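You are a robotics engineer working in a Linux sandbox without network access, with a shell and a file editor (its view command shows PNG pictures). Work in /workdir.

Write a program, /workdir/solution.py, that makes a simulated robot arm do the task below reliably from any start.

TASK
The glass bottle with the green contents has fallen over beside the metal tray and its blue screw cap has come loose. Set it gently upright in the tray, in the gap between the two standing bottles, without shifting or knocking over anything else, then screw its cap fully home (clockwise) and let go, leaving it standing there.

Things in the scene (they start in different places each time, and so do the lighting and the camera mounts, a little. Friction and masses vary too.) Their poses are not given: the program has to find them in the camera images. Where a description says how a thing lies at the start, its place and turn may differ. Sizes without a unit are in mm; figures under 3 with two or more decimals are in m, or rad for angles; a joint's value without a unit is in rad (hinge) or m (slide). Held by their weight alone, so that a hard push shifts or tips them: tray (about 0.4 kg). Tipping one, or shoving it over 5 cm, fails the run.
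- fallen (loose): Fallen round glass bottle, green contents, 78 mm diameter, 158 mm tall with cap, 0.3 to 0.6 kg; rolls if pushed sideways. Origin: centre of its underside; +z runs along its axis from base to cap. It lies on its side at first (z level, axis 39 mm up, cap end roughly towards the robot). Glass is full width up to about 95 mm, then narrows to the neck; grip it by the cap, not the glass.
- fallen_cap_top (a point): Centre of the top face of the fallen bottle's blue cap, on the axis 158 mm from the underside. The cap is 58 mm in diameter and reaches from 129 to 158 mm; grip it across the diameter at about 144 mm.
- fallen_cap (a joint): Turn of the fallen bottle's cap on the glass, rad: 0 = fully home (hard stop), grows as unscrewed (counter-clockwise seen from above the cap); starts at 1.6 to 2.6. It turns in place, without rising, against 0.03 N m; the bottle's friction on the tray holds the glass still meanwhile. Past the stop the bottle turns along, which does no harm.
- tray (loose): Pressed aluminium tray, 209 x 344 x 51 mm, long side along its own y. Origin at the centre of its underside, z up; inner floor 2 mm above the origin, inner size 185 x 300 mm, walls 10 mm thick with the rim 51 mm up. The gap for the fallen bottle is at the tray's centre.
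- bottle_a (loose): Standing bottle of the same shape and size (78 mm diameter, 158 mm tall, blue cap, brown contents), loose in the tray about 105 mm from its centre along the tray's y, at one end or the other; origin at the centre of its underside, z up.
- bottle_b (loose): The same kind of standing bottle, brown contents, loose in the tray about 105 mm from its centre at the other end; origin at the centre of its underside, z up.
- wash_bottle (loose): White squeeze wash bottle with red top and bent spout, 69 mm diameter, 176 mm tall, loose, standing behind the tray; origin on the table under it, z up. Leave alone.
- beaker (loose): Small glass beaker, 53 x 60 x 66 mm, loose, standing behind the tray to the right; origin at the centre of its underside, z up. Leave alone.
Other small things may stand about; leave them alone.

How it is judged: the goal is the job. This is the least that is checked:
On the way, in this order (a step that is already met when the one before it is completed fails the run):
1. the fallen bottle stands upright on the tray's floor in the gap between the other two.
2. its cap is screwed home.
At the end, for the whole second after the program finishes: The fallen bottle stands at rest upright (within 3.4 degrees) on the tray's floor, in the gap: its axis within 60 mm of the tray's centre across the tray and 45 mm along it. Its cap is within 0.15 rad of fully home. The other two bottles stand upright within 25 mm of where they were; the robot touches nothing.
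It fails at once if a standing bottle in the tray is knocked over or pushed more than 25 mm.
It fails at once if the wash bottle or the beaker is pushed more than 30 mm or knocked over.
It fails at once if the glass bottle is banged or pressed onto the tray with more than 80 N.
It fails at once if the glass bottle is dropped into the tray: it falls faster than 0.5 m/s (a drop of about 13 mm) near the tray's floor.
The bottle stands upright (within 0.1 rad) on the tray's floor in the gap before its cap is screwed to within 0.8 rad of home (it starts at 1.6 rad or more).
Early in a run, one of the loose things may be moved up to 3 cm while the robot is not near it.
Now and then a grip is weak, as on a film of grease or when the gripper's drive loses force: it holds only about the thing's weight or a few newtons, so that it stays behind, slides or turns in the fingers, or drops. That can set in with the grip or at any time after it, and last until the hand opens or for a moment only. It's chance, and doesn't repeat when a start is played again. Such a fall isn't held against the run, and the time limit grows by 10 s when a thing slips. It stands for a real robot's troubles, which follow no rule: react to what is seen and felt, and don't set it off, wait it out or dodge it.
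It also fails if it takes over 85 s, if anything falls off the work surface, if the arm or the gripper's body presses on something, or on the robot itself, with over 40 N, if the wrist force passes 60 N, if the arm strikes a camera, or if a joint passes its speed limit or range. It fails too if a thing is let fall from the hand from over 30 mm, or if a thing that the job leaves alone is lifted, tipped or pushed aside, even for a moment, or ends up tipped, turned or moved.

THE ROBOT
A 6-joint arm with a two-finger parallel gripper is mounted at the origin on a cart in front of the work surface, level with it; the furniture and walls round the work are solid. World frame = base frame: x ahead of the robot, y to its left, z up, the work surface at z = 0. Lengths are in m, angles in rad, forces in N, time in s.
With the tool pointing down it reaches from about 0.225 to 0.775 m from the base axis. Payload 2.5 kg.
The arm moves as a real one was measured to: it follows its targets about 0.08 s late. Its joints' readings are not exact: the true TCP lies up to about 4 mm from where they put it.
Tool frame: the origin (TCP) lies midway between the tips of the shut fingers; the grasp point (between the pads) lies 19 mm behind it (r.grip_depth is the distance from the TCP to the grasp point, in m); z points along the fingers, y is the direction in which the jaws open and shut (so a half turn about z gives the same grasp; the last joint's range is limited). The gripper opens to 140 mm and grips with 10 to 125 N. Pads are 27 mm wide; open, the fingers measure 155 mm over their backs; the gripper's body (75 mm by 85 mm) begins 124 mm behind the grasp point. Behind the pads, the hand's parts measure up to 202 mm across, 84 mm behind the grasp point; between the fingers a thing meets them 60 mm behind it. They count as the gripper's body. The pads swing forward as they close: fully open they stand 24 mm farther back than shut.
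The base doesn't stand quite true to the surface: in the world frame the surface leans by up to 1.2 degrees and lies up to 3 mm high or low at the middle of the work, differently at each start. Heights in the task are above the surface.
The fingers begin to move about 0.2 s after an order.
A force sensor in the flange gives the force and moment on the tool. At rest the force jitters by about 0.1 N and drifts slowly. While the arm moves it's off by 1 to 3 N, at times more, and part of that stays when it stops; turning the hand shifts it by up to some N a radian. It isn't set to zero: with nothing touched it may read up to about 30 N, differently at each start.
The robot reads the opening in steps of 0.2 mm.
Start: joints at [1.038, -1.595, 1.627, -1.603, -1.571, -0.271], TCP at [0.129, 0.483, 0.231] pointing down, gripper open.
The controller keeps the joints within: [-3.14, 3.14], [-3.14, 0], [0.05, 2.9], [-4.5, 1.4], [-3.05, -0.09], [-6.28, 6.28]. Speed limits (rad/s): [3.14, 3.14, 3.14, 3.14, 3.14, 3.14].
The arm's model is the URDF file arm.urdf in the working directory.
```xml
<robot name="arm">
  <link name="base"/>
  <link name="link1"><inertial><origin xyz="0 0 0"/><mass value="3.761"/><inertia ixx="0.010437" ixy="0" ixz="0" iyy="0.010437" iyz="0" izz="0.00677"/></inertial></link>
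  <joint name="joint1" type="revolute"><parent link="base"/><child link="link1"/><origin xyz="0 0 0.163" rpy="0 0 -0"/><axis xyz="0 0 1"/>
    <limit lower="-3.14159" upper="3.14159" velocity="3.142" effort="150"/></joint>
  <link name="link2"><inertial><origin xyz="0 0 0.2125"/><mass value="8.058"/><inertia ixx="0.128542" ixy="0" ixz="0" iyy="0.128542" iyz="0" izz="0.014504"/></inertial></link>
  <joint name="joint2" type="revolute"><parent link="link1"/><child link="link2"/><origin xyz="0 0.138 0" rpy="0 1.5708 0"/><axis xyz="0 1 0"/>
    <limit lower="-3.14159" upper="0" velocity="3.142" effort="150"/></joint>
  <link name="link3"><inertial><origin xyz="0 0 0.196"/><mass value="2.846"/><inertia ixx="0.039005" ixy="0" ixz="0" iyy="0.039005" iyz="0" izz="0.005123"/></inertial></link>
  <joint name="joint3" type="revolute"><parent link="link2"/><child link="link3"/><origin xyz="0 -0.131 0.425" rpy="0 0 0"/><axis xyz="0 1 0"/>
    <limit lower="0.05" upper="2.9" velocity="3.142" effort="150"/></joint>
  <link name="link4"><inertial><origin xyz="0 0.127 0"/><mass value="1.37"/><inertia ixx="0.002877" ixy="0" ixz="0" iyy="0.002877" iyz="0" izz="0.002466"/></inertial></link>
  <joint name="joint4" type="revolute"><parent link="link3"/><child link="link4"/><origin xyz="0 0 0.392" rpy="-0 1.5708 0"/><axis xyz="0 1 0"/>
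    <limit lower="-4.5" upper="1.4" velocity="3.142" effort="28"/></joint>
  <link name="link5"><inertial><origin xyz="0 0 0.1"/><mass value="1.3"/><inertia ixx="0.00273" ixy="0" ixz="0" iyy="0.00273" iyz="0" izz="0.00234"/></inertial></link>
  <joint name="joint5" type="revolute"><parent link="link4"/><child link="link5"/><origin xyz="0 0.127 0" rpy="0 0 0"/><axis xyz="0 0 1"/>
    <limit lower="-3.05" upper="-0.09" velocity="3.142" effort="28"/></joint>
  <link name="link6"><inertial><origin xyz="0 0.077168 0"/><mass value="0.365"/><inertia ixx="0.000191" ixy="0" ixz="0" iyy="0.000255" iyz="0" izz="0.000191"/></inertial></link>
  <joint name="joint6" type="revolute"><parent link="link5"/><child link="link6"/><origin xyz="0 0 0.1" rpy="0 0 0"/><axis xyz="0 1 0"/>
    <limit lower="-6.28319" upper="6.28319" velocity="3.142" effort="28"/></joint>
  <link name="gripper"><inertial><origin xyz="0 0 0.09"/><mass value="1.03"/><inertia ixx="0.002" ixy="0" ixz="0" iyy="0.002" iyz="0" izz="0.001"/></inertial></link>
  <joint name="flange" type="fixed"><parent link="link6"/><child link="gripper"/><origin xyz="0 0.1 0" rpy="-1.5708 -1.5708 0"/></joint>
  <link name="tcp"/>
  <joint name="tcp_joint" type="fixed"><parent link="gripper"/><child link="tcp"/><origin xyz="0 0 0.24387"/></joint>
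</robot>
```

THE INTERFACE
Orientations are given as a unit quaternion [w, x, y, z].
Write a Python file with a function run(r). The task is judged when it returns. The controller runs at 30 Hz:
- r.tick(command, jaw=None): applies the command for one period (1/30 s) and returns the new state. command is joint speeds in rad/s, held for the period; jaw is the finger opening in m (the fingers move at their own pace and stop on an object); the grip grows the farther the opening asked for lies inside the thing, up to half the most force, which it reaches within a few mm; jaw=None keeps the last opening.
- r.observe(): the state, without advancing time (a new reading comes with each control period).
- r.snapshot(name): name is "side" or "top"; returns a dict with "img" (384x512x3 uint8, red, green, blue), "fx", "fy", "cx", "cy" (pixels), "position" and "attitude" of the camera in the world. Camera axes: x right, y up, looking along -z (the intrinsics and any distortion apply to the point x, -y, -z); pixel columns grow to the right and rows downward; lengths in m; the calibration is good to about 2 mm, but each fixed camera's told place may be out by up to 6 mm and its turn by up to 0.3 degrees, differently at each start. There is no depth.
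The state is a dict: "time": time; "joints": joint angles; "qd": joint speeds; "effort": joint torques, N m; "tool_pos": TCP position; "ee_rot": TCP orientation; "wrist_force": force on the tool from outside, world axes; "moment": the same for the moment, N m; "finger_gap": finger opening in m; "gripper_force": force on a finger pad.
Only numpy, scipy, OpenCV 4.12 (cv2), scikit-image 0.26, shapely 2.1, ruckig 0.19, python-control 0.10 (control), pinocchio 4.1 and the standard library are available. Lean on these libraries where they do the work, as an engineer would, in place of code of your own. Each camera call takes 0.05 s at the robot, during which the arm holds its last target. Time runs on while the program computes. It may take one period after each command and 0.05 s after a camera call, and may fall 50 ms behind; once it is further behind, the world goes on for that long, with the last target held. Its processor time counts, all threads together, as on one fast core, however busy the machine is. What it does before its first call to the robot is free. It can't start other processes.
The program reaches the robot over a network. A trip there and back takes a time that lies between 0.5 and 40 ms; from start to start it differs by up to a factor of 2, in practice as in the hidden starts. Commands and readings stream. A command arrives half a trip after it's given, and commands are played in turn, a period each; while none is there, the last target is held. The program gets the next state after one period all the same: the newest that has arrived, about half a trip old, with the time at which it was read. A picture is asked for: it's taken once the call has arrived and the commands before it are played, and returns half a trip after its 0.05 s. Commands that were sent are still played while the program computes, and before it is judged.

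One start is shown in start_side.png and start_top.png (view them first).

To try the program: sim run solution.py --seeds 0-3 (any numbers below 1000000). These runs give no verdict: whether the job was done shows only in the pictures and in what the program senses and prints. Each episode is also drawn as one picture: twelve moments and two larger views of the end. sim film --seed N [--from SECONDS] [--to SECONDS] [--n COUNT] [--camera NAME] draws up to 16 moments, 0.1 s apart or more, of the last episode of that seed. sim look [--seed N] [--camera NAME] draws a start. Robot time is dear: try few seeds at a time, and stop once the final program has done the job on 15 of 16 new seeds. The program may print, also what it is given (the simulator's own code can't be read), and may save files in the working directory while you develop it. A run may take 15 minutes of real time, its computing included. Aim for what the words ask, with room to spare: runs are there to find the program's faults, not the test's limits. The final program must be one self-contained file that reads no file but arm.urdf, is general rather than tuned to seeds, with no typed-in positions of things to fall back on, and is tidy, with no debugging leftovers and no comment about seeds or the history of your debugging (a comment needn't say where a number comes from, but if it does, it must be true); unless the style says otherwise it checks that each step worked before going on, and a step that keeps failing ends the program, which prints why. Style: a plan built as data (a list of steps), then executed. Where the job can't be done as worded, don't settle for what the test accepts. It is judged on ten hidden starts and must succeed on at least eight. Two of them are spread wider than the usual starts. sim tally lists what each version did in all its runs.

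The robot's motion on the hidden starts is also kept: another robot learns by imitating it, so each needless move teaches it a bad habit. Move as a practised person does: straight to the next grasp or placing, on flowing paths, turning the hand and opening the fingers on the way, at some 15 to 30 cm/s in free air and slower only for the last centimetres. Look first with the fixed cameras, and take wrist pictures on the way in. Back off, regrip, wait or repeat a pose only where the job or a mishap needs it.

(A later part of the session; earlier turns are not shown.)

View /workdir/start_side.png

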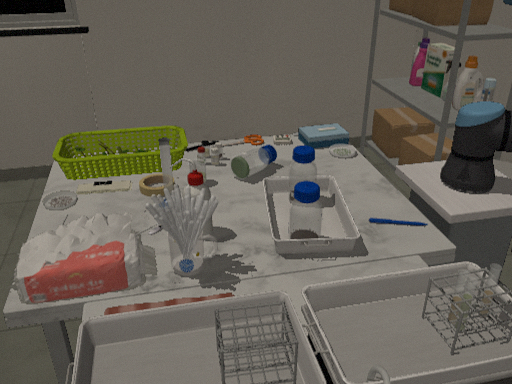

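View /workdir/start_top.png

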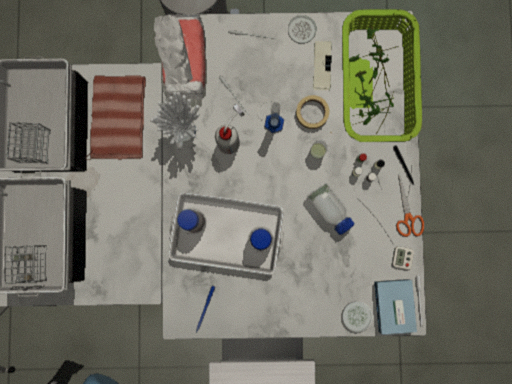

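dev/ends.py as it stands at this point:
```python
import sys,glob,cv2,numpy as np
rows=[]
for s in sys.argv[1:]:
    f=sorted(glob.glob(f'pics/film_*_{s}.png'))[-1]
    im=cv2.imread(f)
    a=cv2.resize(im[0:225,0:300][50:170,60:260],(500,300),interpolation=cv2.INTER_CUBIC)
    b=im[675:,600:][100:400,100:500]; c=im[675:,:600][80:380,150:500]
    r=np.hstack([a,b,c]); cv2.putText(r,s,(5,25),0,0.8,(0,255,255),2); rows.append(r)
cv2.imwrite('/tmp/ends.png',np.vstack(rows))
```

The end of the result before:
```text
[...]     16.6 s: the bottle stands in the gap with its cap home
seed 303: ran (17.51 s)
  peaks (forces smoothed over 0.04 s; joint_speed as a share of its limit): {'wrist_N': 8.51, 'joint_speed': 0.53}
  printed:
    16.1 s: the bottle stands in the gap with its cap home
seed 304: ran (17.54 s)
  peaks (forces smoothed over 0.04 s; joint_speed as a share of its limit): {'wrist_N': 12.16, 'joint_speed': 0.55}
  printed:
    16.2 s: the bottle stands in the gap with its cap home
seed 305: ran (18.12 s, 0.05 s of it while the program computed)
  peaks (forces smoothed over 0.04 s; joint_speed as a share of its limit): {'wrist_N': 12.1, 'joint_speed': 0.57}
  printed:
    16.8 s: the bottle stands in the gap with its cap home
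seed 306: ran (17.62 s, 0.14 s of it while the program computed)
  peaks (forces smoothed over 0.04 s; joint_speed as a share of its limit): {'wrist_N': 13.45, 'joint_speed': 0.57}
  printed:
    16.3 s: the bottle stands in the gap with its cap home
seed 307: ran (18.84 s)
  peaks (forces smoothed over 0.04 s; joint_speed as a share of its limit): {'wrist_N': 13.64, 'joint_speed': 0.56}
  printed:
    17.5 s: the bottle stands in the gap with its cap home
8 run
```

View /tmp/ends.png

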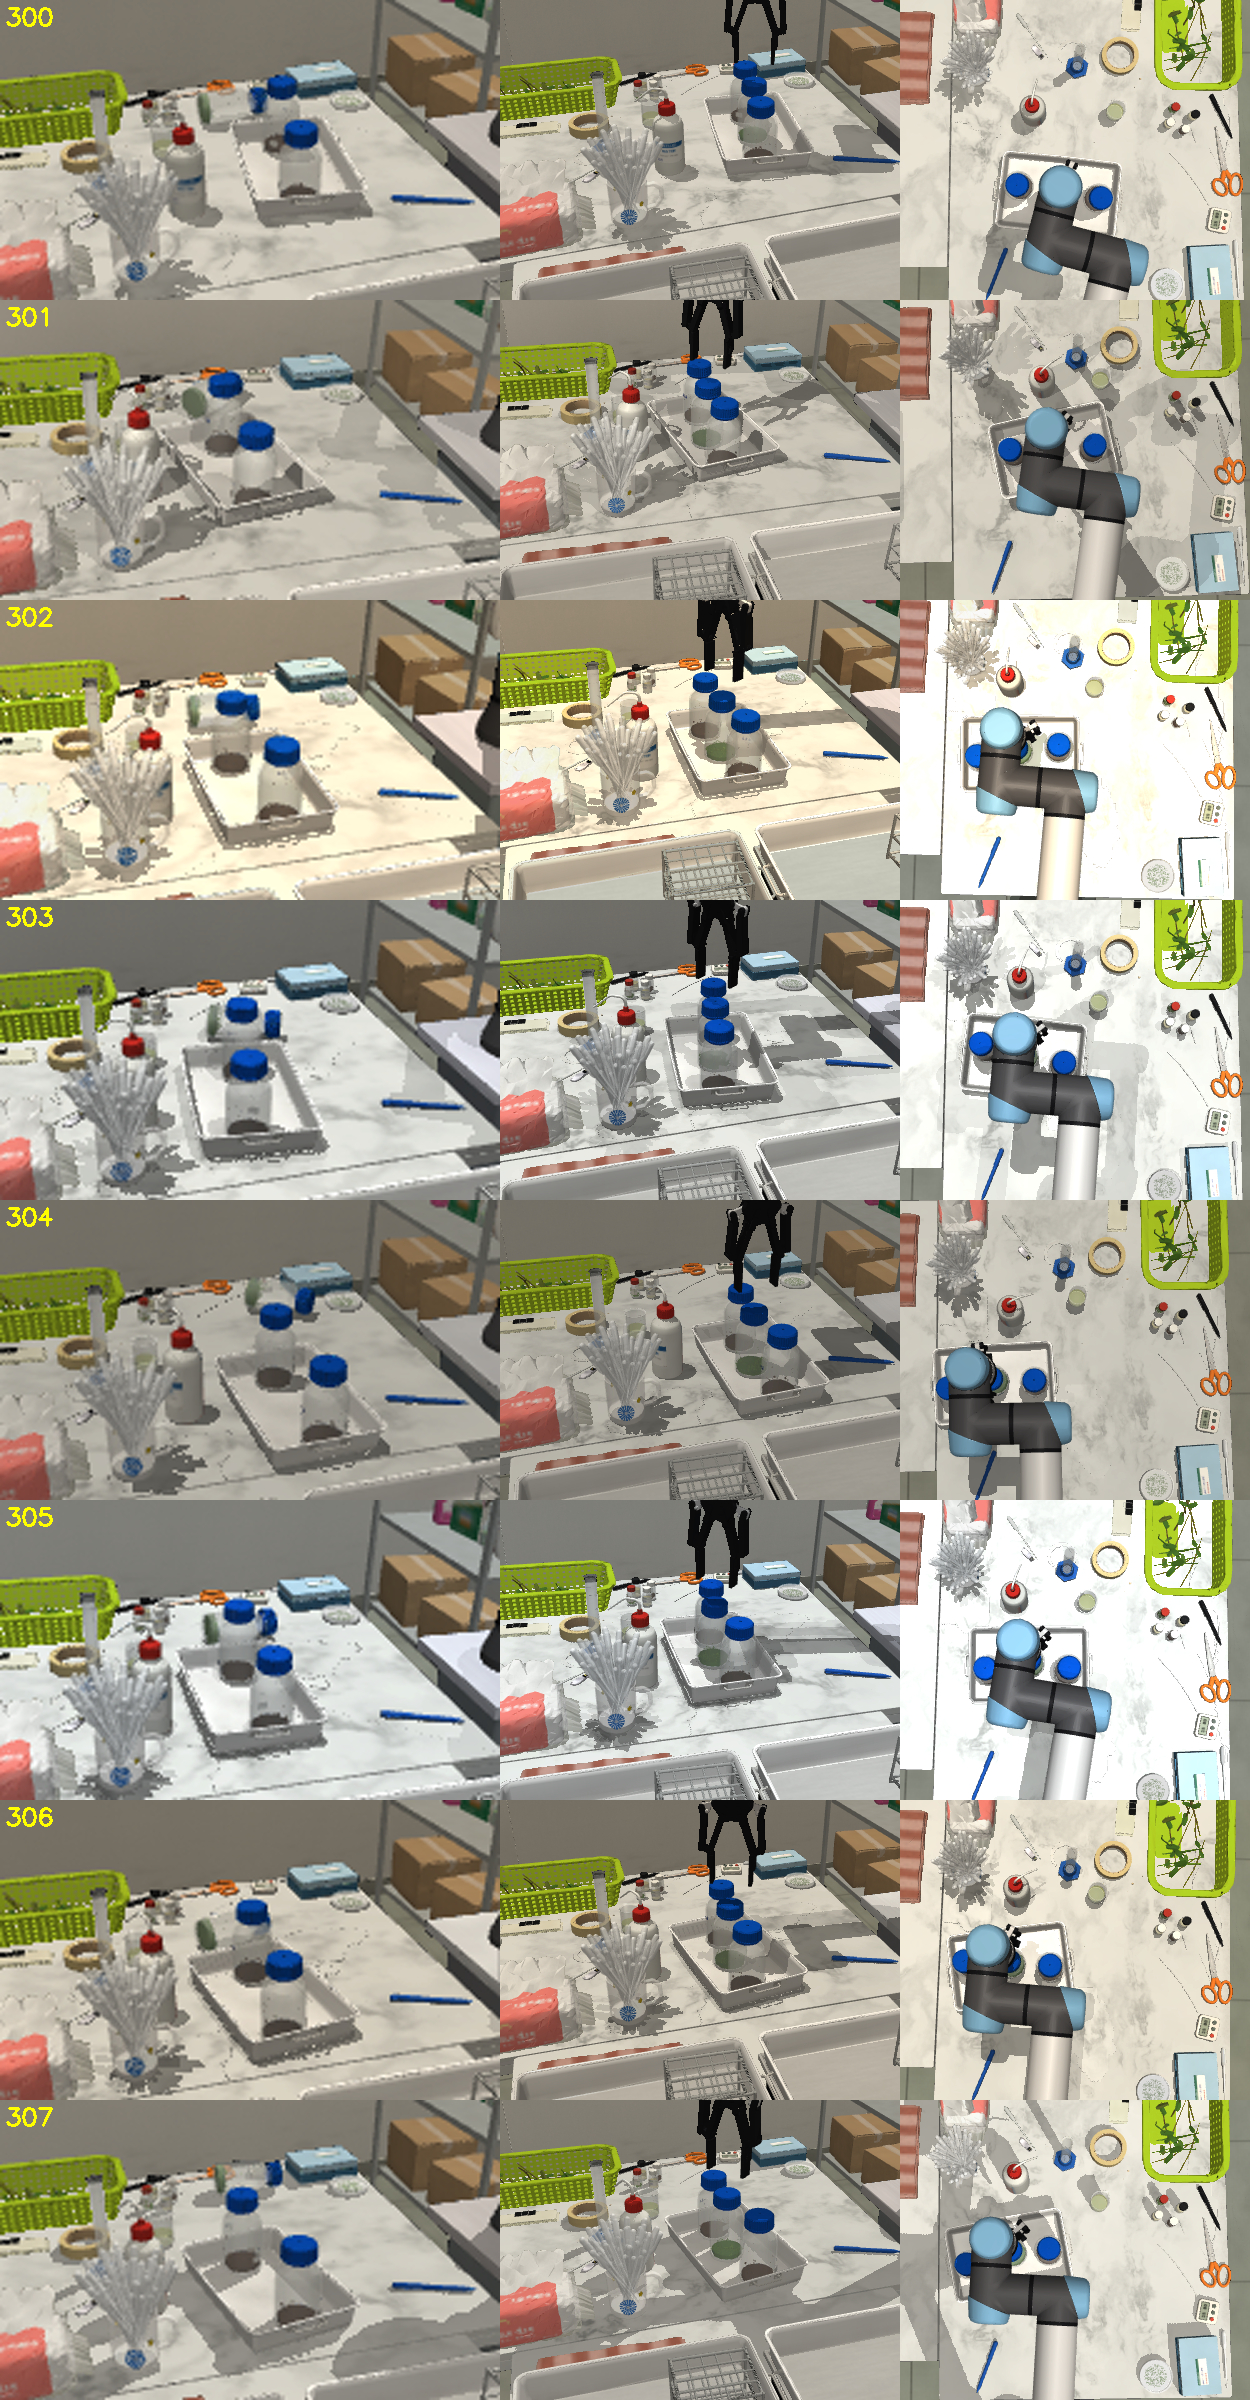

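```bash
cd /workdir && sim run solution.py --seeds 308-315 2>&1 | grep -v drawn; python dev/ends.py 308 309 310 311 312 313 314 315; sim tally | tail -12
```

View /tmp/ends.png

```text
seed 308: ran (18.98 s, 0.17 s of it while the program computed)
  peaks (forces smoothed over 0.04 s; joint_speed as a share of its limit): {'wrist_N': 10.65, 'joint_speed': 0.52}
  printed:
    17.6 s: the bottle stands in the gap with its cap home
seed 309: ran (17.37 s)
  peaks (forces smoothed over 0.04 s; joint_speed as a share of its limit): {'wrist_N': 12.15, 'joint_speed': 0.56}
  printed:
    16.0 s: the bottle stands in the gap with its cap home
seed 310: ran (19.41 s)
  peaks (forces smoothed over 0.04 s; joint_speed as a share of its limit): {'wrist_N': 10.14, 'joint_speed': 0.56}
  printed:
    18.1 s: the bottle stands in the gap with its cap home
seed 311: ran (18.02 s, 0.06 s of it while the program computed)
  peaks (forces smoothed over 0.04 s; joint_speed as a share of its limit): {'wrist_N': 8.86, 'joint_speed': 0.56}
  printed:
    16.7 s: the bottle stands in the gap with its cap home
seed 312: ran (18.5 s, 0.06 s of it while the program computed)
  peaks (forces smoothed over 0.04 s; joint_speed as a share of its limit): {'wrist_N': 11.36, 'joint_speed': 0.56}
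  printed:
    17.1 s: the bottle stands in the gap with its cap home
seed 313: ran (17.69 s, 0.12 s of it while the program computed)
  peaks (forces smoothed over 0.04 s; joint_speed as a share of its limit): {'wrist_N': 11.68, 'joint_speed': 0.54}
  printed:
    16.3 s: the bottle stands in the gap with its cap home
seed 314: ran (18.84 s)
  peaks (forces smoothed over 0.04 s; joint_speed as a share of its limit): {'wrist_N': 8.94, 'joint_speed': 0.57}
  printed:
    17.5 s: the bottle stands in the gap with its cap home
seed 315: ran (18.57 s)
  peaks (forces smoothed over 0.04 s; joint_speed as a share of its limit): {'wrist_N': 12.73, 'joint_speed': 0.57}
  printed:
    17.2 s: the bottle stands in the gap with its cap home
8 run
version 15, dev/logged.py: 1 runs, on seeds 16; peak wrist force 17 N, highest fall 31 mm, largest shift of a thing to be left alone 0 mm
version 16, dev/logged.py: 1 runs, on seeds 14; peak wrist force 5 N, highest fall 17 mm, largest shift of a thing to be left alone 1 mm
version 17, dev/logged.py: 1 runs, on seeds 12; peak wrist force 12 N, highest fall 0 mm, largest shift of a thing to be left alone 0 mm
version 18, dev/logged.py: 1 runs, on seeds 14; peak wrist force 10 N, highest fall 5 mm, largest shift of a thing to be left alone 12 mm
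version 19, dev/logged.py: 1 runs, on seeds 1; peak wrist force 6 N, highest fall 15 mm, largest shift of a thing to be left alone 0 mm
version 20, dev/logged.py: 1 runs, on seeds 2; peak wrist force 6 N, highest fall 20 mm, largest shift of a thing to be left alone 0 mm
version 21, dev/logged.py: 1 runs, on seeds 1; peak wrist force 6 N, highest fall 16 mm, largest shift of a thing to be left alone 0 mm
version 22, dev/logged.py: 1 runs, on seeds 2; peak wrist force 13 N, highest fall 20 mm, largest shift of a thing to be left alone 0 mm
version 23, solution.py: 16 runs, on seeds 100-115; peak wrist force 13 N, highest fall 0 mm, largest shift of a thing to be left alone 0 mm
version 24, dev/snap.py: 1 runs, on seeds 115; peak wrist force 0 N, highest fall 0 mm, largest shift of a thing to be left alone 0 mm
version 25, dev/logged.py: 5 runs, on seeds 115,1019,1031,1037,1081; peak wrist force 10 N, highest fall 0 mm, largest shift of a thing to be left alone 0 mm
version 26, solution.py as it stands: 16 runs, on seeds 300-315; peak wrist force 14 N, highest fall 0 mm, largest shift of a thing to be left alone 0 mm
```

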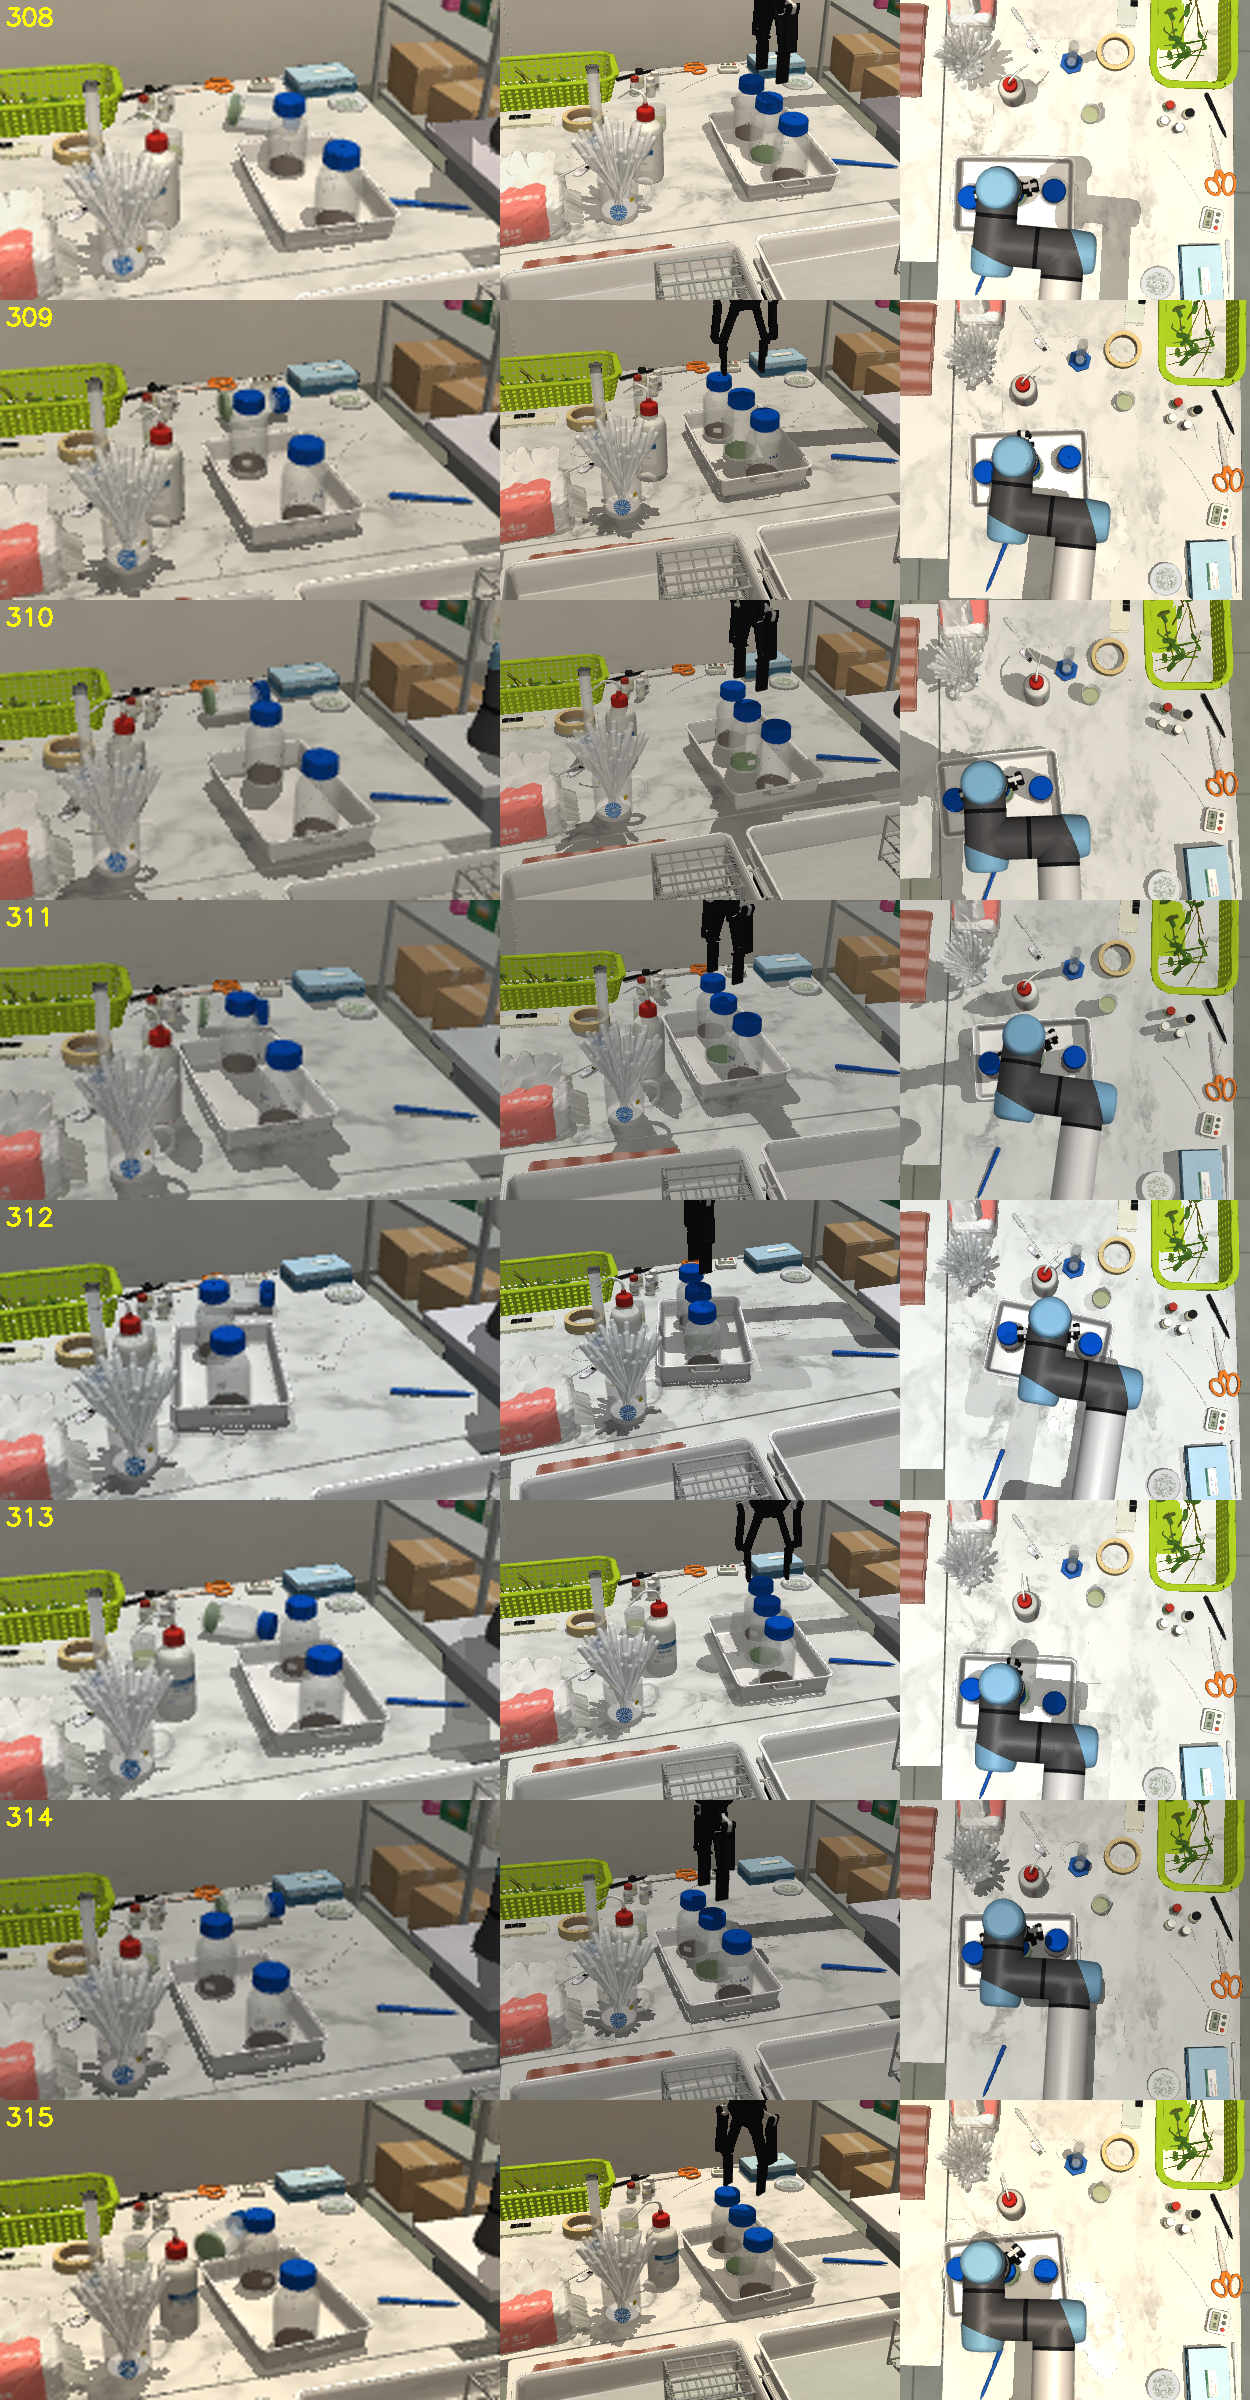

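```bash
cd /workdir && sim tally; grep -n -i "seed\|debug\|DBG" solution.py; rm -rf looks looks_old __pycache__
```

```text
versions 1-14: 44 runs
version 15, dev/logged.py: 1 runs, on seeds 16; peak wrist force 17 N, highest fall 31 mm, largest shift of a thing to be left alone 0 mm
version 16, dev/logged.py: 1 runs, on seeds 14; peak wrist force 5 N, highest fall 17 mm, largest shift of a thing to be left alone 1 mm
version 17, dev/logged.py: 1 runs, on seeds 12; peak wrist force 12 N, highest fall 0 mm, largest shift of a thing to be left alone 0 mm
version 18, dev/logged.py: 1 runs, on seeds 14; peak wrist force 10 N, highest fall 5 mm, largest shift of a thing to be left alone 12 mm
version 19, dev/logged.py: 1 runs, on seeds 1; peak wrist force 6 N, highest fall 15 mm, largest shift of a thing to be left alone 0 mm
version 20, dev/logged.py: 1 runs, on seeds 2; peak wrist force 6 N, highest fall 20 mm, largest shift of a thing to be left alone 0 mm
version 21, dev/logged.py: 1 runs, on seeds 1; peak wrist force 6 N, highest fall 16 mm, largest shift of a thing to be left alone 0 mm
version 22, dev/logged.py: 1 runs, on seeds 2; peak wrist force 13 N, highest fall 20 mm, largest shift of a thing to be left alone 0 mm
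version 23, solution.py: 16 runs, on seeds 100-115; peak wrist force 13 N, highest fall 0 mm, largest shift of a thing to be left alone 0 mm
version 24, dev/snap.py: 1 runs, on seeds 115; peak wrist force 0 N, highest fall 0 mm, largest shift of a thing to be left alone 0 mm
version 25, dev/logged.py: 5 runs, on seeds 115,1019,1031,1037,1081; peak wrist force 10 N, highest fall 0 mm, largest shift of a thing to be left alone 0 mm
version 26, solution.py as it stands: 16 runs, on seeds 300-315; peak wrist force 14 N, highest fall 0 mm, largest shift of a thing to be left alone 0 mm
```

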